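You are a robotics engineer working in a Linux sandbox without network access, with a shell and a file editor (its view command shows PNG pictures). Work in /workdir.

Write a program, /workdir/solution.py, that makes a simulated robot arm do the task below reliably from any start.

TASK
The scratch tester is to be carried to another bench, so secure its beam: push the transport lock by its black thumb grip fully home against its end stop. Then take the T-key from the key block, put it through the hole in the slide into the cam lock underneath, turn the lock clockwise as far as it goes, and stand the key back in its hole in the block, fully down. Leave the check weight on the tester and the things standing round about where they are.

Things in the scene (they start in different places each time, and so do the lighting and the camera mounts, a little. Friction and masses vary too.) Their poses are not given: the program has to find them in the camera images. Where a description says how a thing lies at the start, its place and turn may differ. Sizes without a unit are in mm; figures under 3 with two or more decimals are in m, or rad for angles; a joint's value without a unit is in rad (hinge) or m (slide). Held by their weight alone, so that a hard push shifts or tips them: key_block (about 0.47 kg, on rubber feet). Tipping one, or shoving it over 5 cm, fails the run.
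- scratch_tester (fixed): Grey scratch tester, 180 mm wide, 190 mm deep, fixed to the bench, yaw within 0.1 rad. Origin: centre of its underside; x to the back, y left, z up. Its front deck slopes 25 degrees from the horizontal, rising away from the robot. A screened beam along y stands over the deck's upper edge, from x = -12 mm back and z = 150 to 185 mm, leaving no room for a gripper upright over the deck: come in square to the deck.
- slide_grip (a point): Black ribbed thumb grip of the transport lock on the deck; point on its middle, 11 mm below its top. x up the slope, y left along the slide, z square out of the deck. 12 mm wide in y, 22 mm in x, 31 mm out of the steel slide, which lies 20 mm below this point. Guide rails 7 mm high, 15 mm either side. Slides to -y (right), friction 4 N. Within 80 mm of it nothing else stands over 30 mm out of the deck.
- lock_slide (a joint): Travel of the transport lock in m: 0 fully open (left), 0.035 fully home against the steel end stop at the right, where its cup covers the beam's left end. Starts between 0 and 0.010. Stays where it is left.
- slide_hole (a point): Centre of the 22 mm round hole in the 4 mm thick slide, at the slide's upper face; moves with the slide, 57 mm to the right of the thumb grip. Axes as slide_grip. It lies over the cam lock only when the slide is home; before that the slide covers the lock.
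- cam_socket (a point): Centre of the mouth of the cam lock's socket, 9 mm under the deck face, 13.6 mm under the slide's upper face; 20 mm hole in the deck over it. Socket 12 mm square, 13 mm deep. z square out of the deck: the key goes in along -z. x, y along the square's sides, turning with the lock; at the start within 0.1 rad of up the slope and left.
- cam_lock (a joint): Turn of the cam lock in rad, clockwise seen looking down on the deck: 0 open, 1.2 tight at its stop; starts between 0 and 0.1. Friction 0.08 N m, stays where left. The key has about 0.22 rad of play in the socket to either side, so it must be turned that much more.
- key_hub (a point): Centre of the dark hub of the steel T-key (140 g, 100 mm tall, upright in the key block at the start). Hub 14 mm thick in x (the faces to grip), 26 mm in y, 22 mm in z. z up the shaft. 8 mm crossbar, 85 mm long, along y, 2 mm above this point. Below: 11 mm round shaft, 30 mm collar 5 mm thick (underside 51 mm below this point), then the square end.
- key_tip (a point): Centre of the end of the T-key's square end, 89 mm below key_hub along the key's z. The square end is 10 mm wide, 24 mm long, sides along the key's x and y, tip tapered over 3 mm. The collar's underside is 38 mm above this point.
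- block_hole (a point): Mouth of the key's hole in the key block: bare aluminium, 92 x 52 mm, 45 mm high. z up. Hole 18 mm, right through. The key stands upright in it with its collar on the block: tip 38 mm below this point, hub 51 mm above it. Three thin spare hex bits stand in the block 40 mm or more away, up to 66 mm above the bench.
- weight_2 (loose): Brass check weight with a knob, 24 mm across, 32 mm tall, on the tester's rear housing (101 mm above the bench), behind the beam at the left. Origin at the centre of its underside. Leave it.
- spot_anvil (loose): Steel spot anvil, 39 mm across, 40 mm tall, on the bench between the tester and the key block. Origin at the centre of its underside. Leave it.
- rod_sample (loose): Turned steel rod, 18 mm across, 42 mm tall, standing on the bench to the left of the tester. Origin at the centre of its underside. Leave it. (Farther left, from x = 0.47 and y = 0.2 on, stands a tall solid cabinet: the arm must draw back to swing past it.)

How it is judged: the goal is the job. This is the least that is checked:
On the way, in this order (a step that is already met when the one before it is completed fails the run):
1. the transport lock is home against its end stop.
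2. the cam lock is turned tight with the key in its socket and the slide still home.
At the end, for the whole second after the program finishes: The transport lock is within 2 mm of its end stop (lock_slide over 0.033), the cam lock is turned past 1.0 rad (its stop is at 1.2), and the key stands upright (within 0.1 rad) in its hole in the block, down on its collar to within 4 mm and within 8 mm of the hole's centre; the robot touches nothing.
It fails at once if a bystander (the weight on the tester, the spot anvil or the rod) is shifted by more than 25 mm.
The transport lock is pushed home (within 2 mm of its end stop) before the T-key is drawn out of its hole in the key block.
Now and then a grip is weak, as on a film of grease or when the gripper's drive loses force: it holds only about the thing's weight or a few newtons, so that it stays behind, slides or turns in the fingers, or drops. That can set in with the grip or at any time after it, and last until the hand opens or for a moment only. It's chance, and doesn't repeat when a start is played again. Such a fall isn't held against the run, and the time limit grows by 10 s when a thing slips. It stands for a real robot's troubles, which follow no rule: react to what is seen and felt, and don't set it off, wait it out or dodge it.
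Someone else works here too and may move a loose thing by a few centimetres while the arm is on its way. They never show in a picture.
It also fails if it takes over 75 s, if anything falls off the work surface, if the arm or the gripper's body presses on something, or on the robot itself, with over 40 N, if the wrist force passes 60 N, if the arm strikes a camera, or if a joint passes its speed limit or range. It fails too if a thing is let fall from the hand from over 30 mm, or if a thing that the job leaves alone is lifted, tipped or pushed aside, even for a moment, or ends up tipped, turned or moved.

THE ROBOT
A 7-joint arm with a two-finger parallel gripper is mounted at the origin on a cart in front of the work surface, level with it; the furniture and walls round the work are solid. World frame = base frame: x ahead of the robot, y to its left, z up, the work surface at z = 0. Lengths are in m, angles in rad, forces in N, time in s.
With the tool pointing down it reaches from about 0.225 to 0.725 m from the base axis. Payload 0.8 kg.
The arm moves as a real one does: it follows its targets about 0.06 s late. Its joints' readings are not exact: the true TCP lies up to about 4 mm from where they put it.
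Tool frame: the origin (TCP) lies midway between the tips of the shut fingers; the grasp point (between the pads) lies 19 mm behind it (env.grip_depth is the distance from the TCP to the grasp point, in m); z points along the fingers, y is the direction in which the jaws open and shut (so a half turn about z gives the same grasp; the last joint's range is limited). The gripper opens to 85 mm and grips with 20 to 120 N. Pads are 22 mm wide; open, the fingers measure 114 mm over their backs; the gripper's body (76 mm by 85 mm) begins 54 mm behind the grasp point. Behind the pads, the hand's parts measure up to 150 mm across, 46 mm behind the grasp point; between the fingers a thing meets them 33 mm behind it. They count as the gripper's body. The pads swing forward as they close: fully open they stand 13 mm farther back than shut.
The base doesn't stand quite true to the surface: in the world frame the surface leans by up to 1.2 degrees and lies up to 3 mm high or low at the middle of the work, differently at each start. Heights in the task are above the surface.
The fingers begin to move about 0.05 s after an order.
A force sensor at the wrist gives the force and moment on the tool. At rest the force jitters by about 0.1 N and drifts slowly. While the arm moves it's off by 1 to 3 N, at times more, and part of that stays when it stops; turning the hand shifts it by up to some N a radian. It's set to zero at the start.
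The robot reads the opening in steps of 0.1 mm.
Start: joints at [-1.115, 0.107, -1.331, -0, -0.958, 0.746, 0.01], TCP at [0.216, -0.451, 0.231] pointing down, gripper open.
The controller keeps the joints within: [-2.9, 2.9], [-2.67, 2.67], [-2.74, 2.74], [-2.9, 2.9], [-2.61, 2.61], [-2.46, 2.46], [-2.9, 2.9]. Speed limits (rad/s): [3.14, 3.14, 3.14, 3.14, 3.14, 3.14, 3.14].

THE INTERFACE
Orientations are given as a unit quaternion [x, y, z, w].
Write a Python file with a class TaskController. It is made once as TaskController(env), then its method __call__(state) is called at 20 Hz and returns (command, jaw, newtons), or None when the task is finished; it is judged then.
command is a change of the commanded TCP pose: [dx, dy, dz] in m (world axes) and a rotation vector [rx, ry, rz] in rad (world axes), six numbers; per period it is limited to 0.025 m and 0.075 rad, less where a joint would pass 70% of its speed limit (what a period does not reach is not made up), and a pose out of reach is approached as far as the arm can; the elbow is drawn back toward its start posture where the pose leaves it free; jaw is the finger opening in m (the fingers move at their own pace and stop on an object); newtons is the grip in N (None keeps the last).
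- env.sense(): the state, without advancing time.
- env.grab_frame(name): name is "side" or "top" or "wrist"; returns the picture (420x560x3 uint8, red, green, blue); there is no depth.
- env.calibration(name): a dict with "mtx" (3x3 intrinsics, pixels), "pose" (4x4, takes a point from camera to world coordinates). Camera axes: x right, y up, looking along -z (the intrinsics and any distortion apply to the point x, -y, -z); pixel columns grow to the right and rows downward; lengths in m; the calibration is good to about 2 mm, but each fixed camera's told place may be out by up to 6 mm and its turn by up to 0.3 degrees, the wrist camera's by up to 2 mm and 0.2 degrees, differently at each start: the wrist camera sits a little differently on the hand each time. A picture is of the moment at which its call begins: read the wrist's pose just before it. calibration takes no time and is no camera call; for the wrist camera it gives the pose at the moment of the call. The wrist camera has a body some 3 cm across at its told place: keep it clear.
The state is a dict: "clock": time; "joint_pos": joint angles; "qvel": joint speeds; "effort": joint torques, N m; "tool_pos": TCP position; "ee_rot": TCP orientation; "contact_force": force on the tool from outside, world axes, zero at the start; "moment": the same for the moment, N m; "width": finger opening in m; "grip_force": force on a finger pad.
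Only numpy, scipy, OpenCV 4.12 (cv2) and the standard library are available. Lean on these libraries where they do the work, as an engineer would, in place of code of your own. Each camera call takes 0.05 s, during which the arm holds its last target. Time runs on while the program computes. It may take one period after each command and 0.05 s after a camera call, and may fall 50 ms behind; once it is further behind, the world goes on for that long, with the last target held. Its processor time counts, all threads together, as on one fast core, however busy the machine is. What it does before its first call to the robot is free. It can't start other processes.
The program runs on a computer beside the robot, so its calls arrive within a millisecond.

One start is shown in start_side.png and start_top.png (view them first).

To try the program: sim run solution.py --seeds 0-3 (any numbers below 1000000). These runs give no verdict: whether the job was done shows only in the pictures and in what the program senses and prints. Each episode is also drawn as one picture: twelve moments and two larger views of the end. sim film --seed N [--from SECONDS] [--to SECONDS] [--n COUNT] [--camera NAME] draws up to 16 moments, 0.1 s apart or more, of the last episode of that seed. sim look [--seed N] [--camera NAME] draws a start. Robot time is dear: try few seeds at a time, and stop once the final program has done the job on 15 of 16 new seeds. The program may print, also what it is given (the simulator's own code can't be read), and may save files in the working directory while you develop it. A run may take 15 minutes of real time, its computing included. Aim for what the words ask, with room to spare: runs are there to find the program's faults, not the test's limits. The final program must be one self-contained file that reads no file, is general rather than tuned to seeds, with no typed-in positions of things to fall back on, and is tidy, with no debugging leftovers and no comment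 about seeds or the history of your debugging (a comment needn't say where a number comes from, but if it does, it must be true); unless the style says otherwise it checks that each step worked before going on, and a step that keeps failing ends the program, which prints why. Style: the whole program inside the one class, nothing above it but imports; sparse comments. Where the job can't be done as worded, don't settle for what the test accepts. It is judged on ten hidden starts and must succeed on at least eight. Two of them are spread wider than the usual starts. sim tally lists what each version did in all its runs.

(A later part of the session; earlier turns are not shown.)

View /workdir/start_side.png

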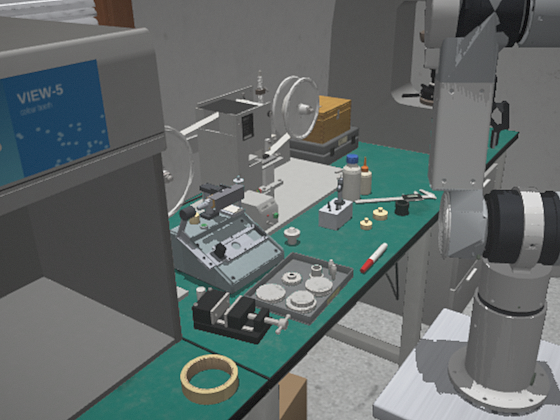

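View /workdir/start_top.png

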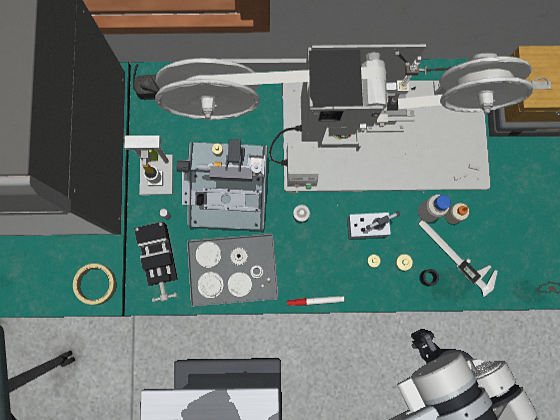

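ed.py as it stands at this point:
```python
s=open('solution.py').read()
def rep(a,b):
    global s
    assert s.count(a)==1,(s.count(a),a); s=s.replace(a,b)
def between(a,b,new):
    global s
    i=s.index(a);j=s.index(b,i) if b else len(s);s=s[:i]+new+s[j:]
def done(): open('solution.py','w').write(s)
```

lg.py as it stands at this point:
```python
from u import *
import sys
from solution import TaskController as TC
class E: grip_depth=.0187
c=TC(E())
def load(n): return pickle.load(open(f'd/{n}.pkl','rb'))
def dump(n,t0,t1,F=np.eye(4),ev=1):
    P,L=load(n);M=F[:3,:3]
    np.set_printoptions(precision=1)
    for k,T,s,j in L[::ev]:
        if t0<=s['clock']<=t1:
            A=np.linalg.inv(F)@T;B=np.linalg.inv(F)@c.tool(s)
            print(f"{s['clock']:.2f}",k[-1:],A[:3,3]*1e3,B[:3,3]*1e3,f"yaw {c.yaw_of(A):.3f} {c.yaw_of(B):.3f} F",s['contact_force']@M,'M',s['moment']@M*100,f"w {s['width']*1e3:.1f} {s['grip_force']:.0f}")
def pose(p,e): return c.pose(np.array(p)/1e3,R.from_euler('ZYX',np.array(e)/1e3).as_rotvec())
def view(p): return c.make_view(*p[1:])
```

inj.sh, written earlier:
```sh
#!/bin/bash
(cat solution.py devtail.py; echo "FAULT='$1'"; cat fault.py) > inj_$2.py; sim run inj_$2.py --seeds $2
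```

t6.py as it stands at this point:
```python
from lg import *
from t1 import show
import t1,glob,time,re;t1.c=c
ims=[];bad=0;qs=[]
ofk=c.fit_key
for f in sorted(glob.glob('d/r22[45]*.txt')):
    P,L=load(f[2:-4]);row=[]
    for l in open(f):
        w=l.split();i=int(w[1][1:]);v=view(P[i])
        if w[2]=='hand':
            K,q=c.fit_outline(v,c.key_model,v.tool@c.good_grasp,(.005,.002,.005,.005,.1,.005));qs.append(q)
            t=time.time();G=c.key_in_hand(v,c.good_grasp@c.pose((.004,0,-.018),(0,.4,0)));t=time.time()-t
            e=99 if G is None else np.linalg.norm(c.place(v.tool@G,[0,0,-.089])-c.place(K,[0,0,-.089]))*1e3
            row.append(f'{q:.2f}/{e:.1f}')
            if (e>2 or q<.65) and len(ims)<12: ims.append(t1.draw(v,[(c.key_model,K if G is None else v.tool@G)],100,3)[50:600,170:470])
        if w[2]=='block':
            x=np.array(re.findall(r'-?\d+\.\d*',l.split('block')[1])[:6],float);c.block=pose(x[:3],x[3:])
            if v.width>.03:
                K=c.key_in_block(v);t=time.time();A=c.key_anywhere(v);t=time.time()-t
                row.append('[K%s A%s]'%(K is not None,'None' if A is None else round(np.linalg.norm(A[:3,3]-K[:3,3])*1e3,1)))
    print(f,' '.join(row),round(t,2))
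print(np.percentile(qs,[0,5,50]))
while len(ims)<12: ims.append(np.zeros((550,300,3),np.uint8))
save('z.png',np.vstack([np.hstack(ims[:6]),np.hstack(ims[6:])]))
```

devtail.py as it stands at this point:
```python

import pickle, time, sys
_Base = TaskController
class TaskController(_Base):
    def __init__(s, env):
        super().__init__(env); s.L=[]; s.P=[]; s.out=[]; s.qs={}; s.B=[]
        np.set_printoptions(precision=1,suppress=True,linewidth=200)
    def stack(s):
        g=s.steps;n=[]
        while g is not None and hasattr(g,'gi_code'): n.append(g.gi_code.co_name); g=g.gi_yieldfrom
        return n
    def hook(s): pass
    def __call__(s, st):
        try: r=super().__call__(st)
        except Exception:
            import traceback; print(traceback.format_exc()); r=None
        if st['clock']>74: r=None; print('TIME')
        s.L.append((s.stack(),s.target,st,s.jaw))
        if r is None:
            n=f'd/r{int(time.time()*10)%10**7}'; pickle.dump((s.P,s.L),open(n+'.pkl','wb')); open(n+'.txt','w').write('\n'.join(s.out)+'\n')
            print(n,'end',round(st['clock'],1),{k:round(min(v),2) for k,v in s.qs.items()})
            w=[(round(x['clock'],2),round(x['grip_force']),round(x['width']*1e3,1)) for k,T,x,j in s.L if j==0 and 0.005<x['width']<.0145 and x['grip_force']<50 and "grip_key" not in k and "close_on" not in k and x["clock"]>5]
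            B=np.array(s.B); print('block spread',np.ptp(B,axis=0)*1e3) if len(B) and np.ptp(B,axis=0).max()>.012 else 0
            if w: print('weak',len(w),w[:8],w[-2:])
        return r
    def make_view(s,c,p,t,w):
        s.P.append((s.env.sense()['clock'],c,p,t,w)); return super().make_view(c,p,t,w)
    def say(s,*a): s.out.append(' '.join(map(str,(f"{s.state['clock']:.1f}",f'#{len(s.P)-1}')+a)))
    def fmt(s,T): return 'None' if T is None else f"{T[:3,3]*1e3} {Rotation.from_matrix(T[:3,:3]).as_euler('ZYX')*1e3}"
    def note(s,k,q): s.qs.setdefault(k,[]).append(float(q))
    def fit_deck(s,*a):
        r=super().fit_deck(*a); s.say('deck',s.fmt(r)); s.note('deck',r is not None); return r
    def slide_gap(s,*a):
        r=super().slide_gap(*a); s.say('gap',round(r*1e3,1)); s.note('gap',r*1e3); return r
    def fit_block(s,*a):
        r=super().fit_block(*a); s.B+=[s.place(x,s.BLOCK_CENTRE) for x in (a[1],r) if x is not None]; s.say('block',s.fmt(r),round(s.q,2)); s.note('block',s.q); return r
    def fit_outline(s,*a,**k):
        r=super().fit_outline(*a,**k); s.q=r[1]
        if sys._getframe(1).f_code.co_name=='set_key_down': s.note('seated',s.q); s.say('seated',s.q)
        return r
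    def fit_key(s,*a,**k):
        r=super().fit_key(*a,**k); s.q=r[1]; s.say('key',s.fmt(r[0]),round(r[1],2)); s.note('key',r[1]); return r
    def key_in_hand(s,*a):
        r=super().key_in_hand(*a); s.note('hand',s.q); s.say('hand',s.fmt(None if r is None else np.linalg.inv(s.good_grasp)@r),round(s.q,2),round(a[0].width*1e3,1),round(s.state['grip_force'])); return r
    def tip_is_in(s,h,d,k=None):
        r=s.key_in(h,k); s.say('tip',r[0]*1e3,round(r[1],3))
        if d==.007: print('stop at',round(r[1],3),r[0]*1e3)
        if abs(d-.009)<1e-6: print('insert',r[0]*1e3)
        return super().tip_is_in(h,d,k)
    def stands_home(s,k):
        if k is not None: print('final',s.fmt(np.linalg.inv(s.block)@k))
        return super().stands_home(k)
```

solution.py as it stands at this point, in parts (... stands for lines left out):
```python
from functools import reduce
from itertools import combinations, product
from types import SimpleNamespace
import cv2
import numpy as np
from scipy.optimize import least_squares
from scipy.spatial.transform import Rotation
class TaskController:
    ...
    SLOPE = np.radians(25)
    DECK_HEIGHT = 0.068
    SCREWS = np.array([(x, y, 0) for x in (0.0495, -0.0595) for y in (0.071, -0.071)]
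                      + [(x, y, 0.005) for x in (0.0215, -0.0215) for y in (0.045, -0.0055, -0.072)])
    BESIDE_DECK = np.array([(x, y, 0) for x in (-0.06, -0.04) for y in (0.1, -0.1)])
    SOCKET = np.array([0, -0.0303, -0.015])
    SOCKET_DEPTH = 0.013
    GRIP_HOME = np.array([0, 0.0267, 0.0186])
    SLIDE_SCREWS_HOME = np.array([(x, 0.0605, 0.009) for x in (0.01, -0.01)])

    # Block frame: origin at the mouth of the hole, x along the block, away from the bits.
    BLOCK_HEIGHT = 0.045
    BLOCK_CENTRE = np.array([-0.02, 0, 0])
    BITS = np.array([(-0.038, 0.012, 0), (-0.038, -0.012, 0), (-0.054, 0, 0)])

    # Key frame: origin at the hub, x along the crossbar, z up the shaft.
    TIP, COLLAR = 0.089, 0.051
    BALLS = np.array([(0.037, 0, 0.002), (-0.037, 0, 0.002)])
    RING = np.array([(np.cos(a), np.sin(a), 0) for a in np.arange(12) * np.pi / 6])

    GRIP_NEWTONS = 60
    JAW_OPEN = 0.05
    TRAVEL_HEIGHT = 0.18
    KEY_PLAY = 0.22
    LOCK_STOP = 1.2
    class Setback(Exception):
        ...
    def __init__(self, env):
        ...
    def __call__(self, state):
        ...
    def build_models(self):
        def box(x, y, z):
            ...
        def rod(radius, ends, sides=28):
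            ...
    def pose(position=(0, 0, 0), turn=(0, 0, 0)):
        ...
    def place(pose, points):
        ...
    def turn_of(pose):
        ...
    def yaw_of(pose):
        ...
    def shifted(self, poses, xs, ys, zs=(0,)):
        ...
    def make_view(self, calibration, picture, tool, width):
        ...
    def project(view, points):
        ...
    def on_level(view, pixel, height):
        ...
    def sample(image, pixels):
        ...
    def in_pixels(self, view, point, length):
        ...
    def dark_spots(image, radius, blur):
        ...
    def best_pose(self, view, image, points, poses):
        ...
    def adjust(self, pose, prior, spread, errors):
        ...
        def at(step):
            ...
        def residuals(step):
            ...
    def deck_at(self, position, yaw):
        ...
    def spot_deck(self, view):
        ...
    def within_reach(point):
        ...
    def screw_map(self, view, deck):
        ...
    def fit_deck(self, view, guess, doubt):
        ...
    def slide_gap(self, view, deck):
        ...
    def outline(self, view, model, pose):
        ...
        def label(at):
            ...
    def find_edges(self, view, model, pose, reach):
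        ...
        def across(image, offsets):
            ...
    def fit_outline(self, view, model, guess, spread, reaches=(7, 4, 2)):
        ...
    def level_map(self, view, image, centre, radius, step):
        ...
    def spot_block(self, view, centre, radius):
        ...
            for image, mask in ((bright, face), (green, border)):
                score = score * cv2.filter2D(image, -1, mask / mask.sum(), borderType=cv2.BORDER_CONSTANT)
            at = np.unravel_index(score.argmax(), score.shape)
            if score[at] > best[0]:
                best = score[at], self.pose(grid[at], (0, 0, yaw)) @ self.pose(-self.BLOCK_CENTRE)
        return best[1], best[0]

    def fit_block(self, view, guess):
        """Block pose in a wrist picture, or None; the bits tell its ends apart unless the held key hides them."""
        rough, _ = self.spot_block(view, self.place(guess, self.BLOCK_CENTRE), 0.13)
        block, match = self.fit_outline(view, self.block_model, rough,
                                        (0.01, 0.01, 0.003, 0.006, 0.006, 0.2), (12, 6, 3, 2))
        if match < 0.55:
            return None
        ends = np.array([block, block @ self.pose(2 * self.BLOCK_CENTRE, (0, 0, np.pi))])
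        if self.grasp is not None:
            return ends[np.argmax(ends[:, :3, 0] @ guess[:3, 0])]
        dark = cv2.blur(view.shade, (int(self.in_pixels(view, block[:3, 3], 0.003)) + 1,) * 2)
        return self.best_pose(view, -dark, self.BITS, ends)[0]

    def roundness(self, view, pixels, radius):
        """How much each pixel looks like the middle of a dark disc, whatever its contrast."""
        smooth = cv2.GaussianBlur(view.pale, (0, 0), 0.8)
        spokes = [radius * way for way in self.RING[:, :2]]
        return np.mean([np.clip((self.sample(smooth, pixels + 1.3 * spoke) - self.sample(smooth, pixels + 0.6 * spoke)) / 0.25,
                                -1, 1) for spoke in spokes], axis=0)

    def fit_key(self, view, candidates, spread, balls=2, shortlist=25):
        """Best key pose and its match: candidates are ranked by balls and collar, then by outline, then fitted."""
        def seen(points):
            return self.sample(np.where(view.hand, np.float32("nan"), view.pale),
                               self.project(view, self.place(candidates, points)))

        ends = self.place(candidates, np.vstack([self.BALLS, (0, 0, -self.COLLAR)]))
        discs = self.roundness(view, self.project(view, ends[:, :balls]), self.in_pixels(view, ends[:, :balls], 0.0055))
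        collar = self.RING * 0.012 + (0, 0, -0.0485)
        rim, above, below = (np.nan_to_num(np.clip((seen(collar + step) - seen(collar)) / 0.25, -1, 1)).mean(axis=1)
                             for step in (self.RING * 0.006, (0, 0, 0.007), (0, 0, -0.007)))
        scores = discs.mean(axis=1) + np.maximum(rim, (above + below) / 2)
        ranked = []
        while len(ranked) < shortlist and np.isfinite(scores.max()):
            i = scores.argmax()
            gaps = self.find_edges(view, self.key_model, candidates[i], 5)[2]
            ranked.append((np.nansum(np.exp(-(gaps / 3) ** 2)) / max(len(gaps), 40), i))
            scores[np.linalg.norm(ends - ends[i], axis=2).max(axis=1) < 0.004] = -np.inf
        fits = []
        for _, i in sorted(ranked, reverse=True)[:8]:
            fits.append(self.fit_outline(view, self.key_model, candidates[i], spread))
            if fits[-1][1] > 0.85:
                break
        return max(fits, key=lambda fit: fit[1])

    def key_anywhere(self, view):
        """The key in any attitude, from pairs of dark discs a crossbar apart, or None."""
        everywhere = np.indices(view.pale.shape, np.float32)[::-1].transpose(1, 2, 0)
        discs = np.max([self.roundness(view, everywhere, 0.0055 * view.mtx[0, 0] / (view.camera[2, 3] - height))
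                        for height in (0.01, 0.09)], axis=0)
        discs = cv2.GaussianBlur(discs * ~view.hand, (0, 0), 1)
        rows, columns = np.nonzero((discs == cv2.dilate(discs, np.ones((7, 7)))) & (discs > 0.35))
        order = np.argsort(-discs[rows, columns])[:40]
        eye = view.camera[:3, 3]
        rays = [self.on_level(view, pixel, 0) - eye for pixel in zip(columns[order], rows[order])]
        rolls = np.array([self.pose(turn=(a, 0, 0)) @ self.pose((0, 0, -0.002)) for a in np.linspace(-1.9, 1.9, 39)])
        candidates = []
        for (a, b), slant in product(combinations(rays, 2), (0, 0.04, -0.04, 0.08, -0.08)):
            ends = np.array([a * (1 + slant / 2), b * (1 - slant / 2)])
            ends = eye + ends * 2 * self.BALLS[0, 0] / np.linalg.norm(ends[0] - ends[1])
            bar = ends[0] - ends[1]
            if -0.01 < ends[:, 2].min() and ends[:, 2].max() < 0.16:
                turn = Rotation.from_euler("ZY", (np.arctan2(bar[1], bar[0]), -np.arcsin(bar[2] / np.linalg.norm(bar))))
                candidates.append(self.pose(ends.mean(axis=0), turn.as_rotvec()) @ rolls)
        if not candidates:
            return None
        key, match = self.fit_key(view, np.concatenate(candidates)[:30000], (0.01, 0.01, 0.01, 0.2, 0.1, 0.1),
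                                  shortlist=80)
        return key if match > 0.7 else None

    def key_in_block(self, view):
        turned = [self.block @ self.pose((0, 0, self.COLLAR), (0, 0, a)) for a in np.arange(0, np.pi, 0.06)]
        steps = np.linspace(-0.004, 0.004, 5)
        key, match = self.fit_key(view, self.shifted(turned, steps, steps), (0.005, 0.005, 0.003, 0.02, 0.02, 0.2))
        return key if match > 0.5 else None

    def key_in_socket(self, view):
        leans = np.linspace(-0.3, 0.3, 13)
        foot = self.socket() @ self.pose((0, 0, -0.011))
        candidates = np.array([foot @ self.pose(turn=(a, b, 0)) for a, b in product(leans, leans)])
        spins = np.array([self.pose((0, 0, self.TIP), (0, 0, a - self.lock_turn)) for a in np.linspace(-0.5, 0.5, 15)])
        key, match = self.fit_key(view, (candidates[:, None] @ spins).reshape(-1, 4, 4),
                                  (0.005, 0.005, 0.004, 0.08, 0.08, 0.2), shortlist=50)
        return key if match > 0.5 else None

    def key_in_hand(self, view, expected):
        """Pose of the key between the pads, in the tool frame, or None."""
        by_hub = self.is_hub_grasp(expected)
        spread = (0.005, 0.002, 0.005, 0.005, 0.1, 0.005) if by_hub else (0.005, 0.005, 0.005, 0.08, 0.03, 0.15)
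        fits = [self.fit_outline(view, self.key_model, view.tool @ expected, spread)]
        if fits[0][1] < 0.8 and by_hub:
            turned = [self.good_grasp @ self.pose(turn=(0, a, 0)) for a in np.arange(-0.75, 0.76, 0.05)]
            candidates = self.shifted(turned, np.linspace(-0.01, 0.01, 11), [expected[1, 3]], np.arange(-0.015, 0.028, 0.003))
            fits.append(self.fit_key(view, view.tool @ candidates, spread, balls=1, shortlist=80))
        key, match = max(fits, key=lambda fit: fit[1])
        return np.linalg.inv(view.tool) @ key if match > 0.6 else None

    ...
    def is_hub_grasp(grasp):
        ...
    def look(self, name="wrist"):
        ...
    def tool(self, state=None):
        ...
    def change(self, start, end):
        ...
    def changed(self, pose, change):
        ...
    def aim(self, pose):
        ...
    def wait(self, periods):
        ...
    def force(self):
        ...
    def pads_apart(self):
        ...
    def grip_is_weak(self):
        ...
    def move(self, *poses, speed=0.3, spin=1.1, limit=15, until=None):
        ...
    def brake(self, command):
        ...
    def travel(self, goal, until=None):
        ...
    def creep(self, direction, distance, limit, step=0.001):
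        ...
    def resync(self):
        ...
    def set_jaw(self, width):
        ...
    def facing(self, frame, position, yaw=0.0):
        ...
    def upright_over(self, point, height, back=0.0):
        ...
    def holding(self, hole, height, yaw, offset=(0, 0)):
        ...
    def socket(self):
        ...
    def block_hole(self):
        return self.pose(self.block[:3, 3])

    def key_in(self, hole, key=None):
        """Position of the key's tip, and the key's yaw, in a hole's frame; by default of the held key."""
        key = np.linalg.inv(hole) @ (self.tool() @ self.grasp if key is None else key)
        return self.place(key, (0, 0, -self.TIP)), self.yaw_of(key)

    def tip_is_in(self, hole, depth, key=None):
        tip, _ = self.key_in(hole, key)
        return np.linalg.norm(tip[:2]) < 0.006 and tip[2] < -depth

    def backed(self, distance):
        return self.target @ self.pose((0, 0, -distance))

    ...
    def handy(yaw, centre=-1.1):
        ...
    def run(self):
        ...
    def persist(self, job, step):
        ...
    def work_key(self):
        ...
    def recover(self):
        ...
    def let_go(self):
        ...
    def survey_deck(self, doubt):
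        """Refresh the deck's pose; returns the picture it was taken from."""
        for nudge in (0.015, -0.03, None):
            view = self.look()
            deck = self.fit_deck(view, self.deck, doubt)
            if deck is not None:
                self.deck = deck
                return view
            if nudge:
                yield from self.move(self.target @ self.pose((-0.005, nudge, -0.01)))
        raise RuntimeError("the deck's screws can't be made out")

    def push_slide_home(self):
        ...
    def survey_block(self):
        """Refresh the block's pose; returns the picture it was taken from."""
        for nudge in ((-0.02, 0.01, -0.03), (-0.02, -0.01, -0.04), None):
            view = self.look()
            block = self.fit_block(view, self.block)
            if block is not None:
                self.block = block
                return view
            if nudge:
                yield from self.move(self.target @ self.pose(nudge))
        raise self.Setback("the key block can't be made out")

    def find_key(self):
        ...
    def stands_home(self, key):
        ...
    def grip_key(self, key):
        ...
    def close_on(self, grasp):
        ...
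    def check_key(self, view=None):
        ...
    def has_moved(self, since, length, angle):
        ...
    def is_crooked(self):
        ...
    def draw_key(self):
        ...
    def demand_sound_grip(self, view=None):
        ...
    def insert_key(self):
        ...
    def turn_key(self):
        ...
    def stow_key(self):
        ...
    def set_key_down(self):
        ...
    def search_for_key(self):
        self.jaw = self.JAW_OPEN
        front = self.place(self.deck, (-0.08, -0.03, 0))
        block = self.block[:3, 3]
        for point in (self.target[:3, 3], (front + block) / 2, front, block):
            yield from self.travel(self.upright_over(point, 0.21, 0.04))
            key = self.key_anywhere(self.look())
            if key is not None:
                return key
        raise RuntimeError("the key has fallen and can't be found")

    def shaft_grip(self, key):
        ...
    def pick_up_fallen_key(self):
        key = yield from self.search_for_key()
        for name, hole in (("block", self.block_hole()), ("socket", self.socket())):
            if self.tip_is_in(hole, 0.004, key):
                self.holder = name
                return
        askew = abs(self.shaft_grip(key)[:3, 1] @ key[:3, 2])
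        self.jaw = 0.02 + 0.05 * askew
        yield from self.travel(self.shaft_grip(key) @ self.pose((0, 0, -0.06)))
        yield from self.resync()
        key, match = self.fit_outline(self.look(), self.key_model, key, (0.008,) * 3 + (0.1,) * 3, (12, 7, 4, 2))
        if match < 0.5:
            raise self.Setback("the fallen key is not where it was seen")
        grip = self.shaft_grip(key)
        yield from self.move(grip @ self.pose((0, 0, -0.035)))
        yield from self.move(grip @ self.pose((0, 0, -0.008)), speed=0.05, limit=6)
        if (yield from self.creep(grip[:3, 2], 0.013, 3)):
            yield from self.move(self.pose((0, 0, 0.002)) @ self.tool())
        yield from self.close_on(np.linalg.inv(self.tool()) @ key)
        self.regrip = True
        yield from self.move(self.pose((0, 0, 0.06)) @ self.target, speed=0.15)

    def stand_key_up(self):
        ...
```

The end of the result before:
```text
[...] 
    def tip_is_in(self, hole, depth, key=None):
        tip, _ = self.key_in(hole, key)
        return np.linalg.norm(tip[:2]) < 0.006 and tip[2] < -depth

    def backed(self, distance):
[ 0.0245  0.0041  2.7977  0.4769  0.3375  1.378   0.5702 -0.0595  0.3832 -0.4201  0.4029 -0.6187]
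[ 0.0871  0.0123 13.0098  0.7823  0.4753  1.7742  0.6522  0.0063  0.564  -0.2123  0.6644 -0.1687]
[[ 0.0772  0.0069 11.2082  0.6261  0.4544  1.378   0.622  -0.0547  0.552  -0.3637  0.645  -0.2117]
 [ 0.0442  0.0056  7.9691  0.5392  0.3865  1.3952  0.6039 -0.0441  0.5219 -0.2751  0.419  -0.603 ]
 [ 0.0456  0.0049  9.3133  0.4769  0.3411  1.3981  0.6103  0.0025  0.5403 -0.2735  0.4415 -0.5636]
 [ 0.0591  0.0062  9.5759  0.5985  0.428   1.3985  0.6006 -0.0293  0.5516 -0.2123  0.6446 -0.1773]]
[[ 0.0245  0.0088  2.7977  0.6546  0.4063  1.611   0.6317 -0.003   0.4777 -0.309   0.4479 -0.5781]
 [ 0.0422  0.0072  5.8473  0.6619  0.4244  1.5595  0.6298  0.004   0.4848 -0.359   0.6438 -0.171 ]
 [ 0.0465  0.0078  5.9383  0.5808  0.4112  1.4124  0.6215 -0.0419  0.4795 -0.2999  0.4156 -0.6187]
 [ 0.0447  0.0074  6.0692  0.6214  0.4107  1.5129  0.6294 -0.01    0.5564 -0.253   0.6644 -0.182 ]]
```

```bash
cd /workdir; python3 - <<'E'
from ed import *
between("        spokes = [radius","    def fit_key(",'''        rises = [self.sample(smooth, pixels + 1.3 * radius * way) - self.sample(smooth, pixels + 0.6 * radius * way)
                 for way in self.RING[:, :2]]
        return np.clip(np.array(rises) / 0.25, -1, 1).mean(axis=0)

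''')
rep("[expected[1, 3]], np.arange(-0.015","[expected[1, 3]],\n                                      np.arange(-0.015")
rep("The key in any attitude, from pairs of dark discs a crossbar apart, or None.","The key, if its crossbar lies roughly level, from pairs of dark discs a crossbar apart; else None.")
done()
open('fault.py','a').write('''    def find_key(s):
        if FAULT=='moved': s.block=s.pose((.03,-.035,0))@s.block@s.pose(turn=(0,0,.2))
        return (yield from super().find_key())
    def stow_key(s):
        if FAULT=='moved': s.block=s.pose((.015,-.042,0))@s.block@s.pose(turn=(0,0,-.2))
        return (yield from super().stow_key())
''')
E
./inj.sh moved 21 | tee o1; grep -h block $(grep -o 'd/r[0-9]*' o1).txt; python3 -m pyflakes solution.py 2>&1 | head
```

```text
seed 21: ran (38.33 s, 0.68 s of it while the program computed)
  peaks (forces smoothed over 0.04 s; joint_speed as a share of its limit): {'wrist_N': 14.99, 'joint_speed': 0.27}
  printed:
    insert [  0.5  -0.1 -12.5]
    stop at -1.595 [ -2.4  -0.3 -12.5]
    final [ 0.6  1.9 50.5] [2938.1    8.1   13. ]
    Done: the slide is home, the cam lock is tight and the key is back in its block.
    d/r2256109 end 36.9 {'deck': 1.0, 'gap': 0.0, 'block': 0.53, 'key': 0.92, 'hand': 0.88, 'seated': 1.0}
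    block spread [40.  43.6  6.2]
seed 21 drawn, picture: /workdir/pics/film_29_21.png
1 run
11.7 #3 block [ 436.2 -303.7   48.6] [-1824.3    -2.     -5.7] 0.88
12.8 #4 block [ 436.3 -304.    48.2] [-1819.5    -4.9   -13.3] 0.85
29.9 #13 block None 0.53
30.8 #14 block [ 436.4 -304.2   51.2] [-1829.9    -1.2    -2.5] 0.8
31.9 #15 block [ 436.1 -304.1   50.4] [-1827.4    -1.8    -5.1] 0.92
36.9 #17 block [ 436.2 -303.9   49. ] [-1826.4    -2.3    -7.5] 0.96
```

```bash
cd /workdir; sim run solution.py --seeds 100-107
```

```text
seed 100: ran (36.48 s, 0.28 s of it while the program computed)
  peaks (forces smoothed over 0.04 s; joint_speed as a share of its limit): {'wrist_N': 14.49, 'joint_speed': 0.29}
  printed:
    Done: the slide is home, the cam lock is tight and the key is back in its block.
seed 101: ran (36.25 s, 0.3 s of it while the program computed)
  peaks (forces smoothed over 0.04 s; joint_speed as a share of its limit): {'wrist_N': 13.55, 'joint_speed': 0.27}
  printed:
    Done: the slide is home, the cam lock is tight and the key is back in its block.
seed 102: ran (28.5 s, 2.3 s of it while the program computed)
  peaks (forces smoothed over 0.04 s; joint_speed as a share of its limit): {'wrist_N': 14.35, 'joint_speed': 0.35}
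  printed:
    Setback at 17.4 s: the key has slipped from the fingers
    Stopped: the key has fallen and can't be found
seed 103: ran (37.5 s, 0.3 s of it while the program computed)
  peaks (forces smoothed over 0.04 s; joint_speed as a share of its limit): {'wrist_N': 14.46, 'joint_speed': 0.28}
  printed:
    Done: the slide is home, the cam lock is tight and the key is back in its block.
seed 104: ran (37.68 s, 0.23 s of it while the program computed)
  peaks (forces smoothed over 0.04 s; joint_speed as a share of its limit): {'wrist_N': 15.44, 'joint_speed': 0.33}
  printed:
    Done: the slide is home, the cam lock is tight and the key is back in its block.
seed 105: ran (35.58 s, 2.27 s of it while the program computed)
  peaks (forces smoothed over 0.04 s; joint_speed as a share of its limit): {'wrist_N': 19.83, 'joint_speed': 0.42}
  printed:
    Setback at 12.8 s: the key is not in the hole it was left in
    Setback at 20.2 s: the hand met something on its way
    Setback at 26.8 s: the hand met something on its way
    Setback at 34.3 s: the hand met something on its way
    Stopped: could not finish with the key: the hand met something on its way
seed 106: ran (36.63 s, 0.28 s of it while the program computed)
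  peaks (forces smoothed over 0.04 s; joint_speed as a share of its limit): {'wrist_N': 15.25, 'joint_speed': 0.32}
  printed:
    Done: the slide is home, the cam lock is tight and the key is back in its block.
seed 107: ran (37.81 s, 0.31 s of it while the program computed)
  peaks (forces smoothed over 0.04 s; joint_speed as a share of its limit): {'wrist_N': 14.42, 'joint_speed': 0.27}
  printed:
    Done: the slide is home, the cam lock is tight and the key is back in its block.
seed 100 drawn, picture: /workdir/pics/film_37_100.png
seed 101 drawn, picture: /workdir/pics/film_37_101.png
seed 102 drawn, picture: /workdir/pics/film_37_102.png
seed 103 drawn, picture: /workdir/pics/film_37_103.png
seed 104 drawn, picture: /workdir/pics/film_37_104.png
seed 105 drawn, picture: /workdir/pics/film_37_105.png
seed 106 drawn, picture: /workdir/pics/film_37_106.png
seed 107 drawn, picture: /workdir/pics/film_37_107.png
8 run
```

```bash
cd /workdir; sim film --seed 102 --from 16 --to 27 --n 16 --camera wrist;  sim film --seed 105 --from 10.5 --to 20.5 --n 16 --camera wrist
```

View /workdir/pics/part_3_102.png

View /workdir/pics/part_4_105.png

View /workdir/pics/film_37_102.png

```text
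picture: /workdir/pics/part_3_102.png
picture: /workdir/pics/part_4_105.png
```

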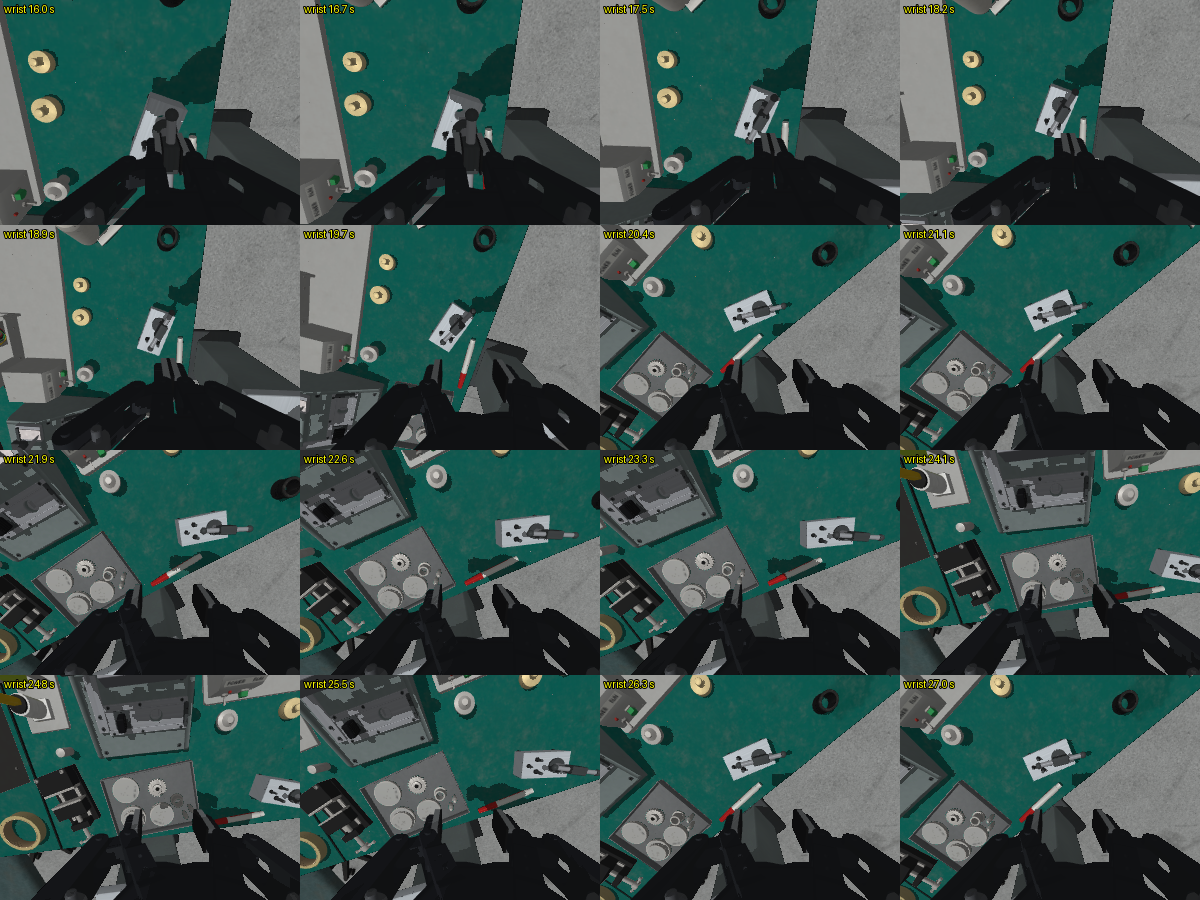

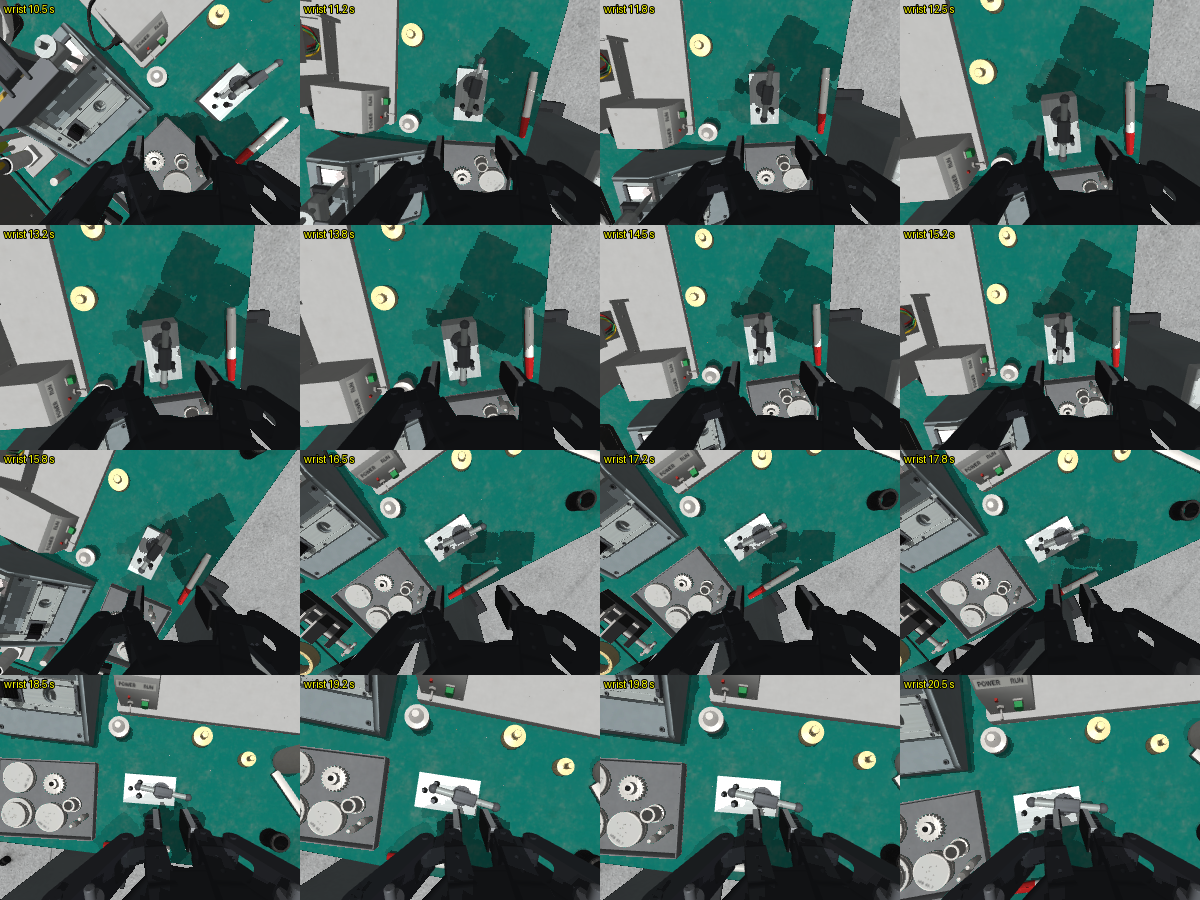

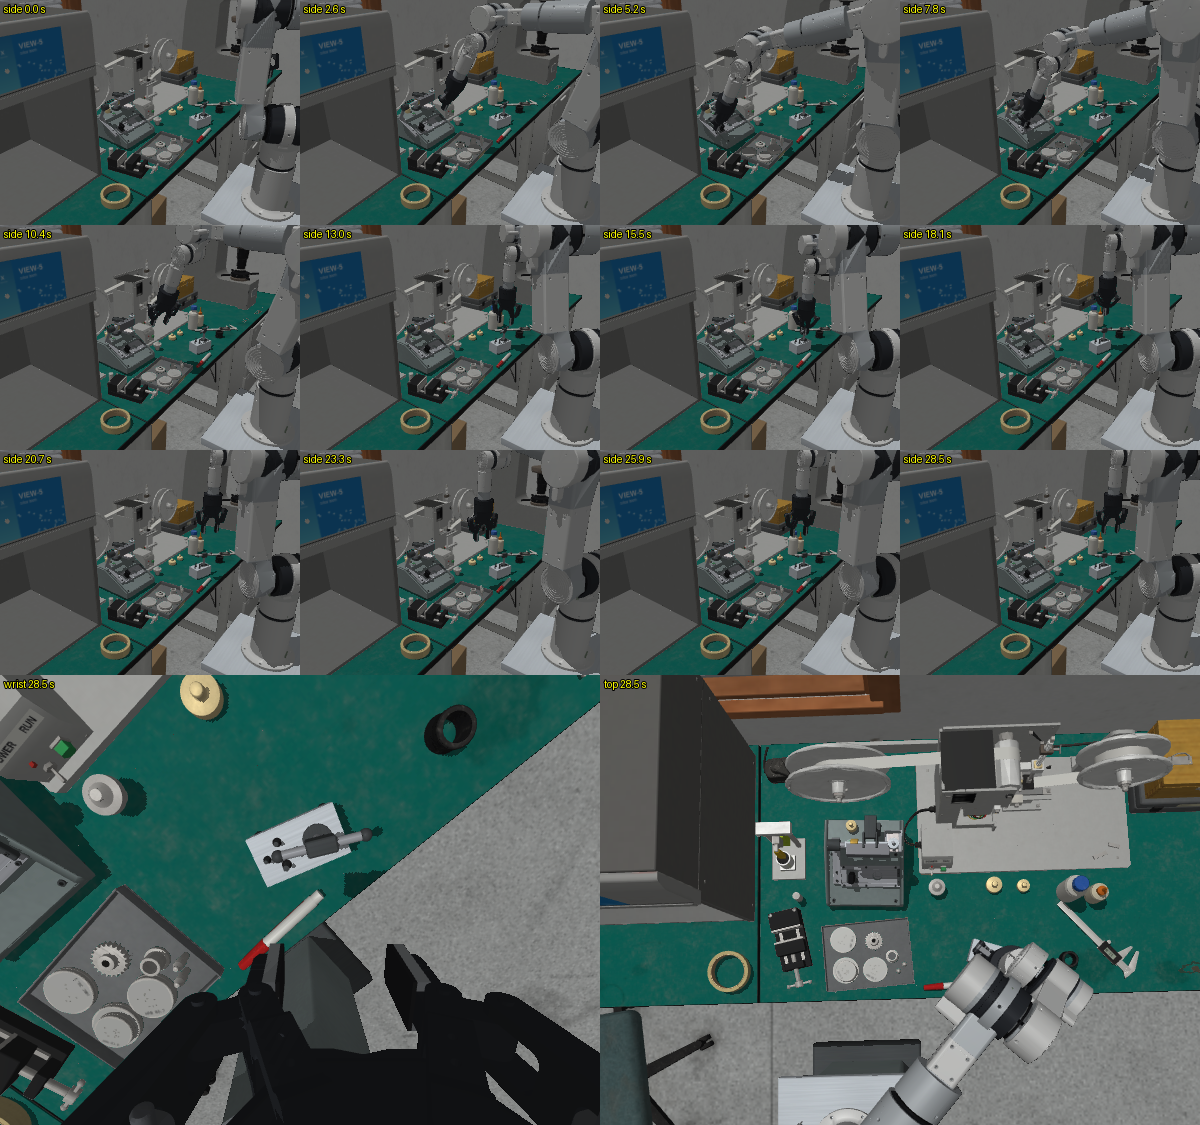

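```bash
cd /workdir; python3 - <<'E'
from ed import *
rep("    BITS = np.array([(-0.038, 0.012, 0), (-0.038, -0.012, 0), (-0.054, 0, 0)])\n","")
rep("x along the block, away from the bits.","x along the block toward its nearer end.")
between("    def fit_block(","    def roundness(",'''    def both_ways(self, block):
        return block, block @ self.pose(2 * self.BLOCK_CENTRE, (0, 0, np.pi))

    def fit_block(self, view, guess):
        """Block pose in a wrist picture, the same way round as the guess, or None."""
        rough, _ = self.spot_block(view, self.place(guess, self.BLOCK_CENTRE), 0.13)
        block, match = self.fit_outline(view, self.block_model, rough,
                                        (0.01, 0.01, 0.003, 0.006, 0.006, 0.2), (12, 6, 3, 2))
        return max(self.both_ways(block), key=lambda way: way[:3, 0] @ guess[:3, 0]) if match > 0.55 else None

''')
between("    def key_in_block(","    def key_in_socket(",'''    def key_in_block(self, view):
        """The key standing in the block, or None; it also shows which end of the block has the hole."""
        steps, fits = np.linspace(-0.004, 0.004, 5), []
        for block in self.both_ways(self.block):
            turned = [block @ self.pose((0, 0, self.COLLAR), (0, 0, a)) for a in np.arange(0, np.pi, 0.06)]
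            candidates = self.shifted(turned, steps, steps)
            fits.append((*self.fit_key(view, candidates, (0.005, 0.005, 0.003, 0.02, 0.02, 0.2)), block))
            if fits[-1][1] > 0.8:
                break
        key, match, block = max(fits, key=lambda fit: fit[1])
        if match < 0.6:
            return None
        self.block = block
        return key

''')
rep('''shortlist=50)
        return key if match > 0.5 else None''','''shortlist=50)
        return key if match > 0.6 else None''')
rep('''            key = self.key_anywhere(self.look())
            if key is not None:
                return key
''','''            view = self.look()
            near_block = np.linalg.norm(point - block) < np.linalg.norm(point - front)
            for finder in (self.key_in_block if near_block else self.key_in_socket, self.key_anywhere):
                key = finder(view)
                if key is not None:
                    return key
''')
between("        for name, hole in ((\"block\"","        askew =",'''        if key[2, 2] > 0.7:
            to_block, to_socket = (np.linalg.norm(self.key_in(hole, key)[0]) for hole in (self.block, self.socket()))
            self.holder = "block" if to_block < to_socket else "socket"
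            return
''')
rep('''    def tip_is_in(self, hole, depth, key=None):
        tip, _ = self.key_in(hole, key)''','''    def tip_is_in(self, hole, depth):
        tip, _ = self.key_in(hole)''')
done()
E
sed -i 's/super().tip_is_in(h,d,k)/super().tip_is_in(h,d)/' devtail.py
cat > t8.py <<'E'
from lg import *
import glob,re
of=c.fit_key;Q=[]
def fk(*a,**k): r=of(*a,**k);Q.append(r[1]);return r
c.fit_key=fk;good=[];wrong=[];empty=[];sock=[]
for f in sorted(glob.glob('d/r*.txt')):
    P,L=load(f[2:-4])
    for l in open(f):
        w=l.split();v=view(P[int(w[1][1:])]) if w[2] in('block','deck') else 0
        if w[2] in('block','deck') and 'None' not in l:
            x=np.array(re.findall(r'-?\d+\.\d*',l.split(w[2])[1])[:6],float);B=pose(x[:3],x[3:]);Q.clear()
            if w[2]=='deck':
                if v.width<.005: c.deck=B;c.key_in_socket(v);sock.append(Q[0])
            elif v.width>.03:
                c.block=c.both_ways(B)[1];K=c.key_in_block(v);wrong.append(Q[0]);good.append(Q[-1]);assert np.allclose(c.block,B),f
print(len(good),min(good),max(wrong),'empty socket',max(sock))
for n in ('r2250582','r2251833'):
    P,L=load(n);x=np.array(re.findall(r'-?\d+\.\d*',[l for l in open(f'd/{n}.txt') if 'block' in l][-1].split('block')[1])[:6],float);c.block=pose(x[:3],x[3:]);Q.clear();c.key_in_block(view(P[-1]));print('empty block',Q)
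E
python3 t8.py; sim run solution.py --seeds 105;  ./inj.sh insert_key,1,0.02,6 102
```

```text
65 0.8514851485148515 0.3246753246753247 empty socket 0.4298245614035088
empty block [np.float64(0.25), np.float64(0.3088235294117647)]
empty block [np.float64(0.29333333333333333), np.float64(0.296875)]
seed 105: ran (37.13 s, 0.42 s of it while the program computed)
  peaks (forces smoothed over 0.04 s; joint_speed as a share of its limit): {'wrist_N': 14.26, 'joint_speed': 0.31}
  printed:
    Done: the slide is home, the cam lock is tight and the key is back in its block.
seed 105 drawn, picture: /workdir/pics/film_38_105.png
1 run
seed 102: ran (49.1 s, 1.3 s of it while the program computed)
  peaks (forces smoothed over 0.04 s; joint_speed as a share of its limit): {'wrist_N': 14.3, 'joint_speed': 0.35}
  printed:
    inject 17.06 [ 406.3 -358.1  122.3]
    Setback at 17.5 s: the key has slipped from the fingers
    insert [ -0.4  -0.3 -13.2]
    stop at -1.597 [ -2.1   0.5 -12.9]
    final [ 1.5  1.4 48.7] [-6.6  5.9 -9.3]
    Done: the slide is home, the cam lock is tight and the key is back in its block.
    d/r2258804 end 47.6 {'deck': 1.0, 'gap': 0.4, 'block': 0.72, 'key': 0.15, 'hand': 0.55, 'seated': 1.0}
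    weak 1 [(17.51, 0, 14.0)] [(17.51, 0, 14.0)]
seed 102 drawn, picture: /workdir/pics/film_39_102.png
1 run
```

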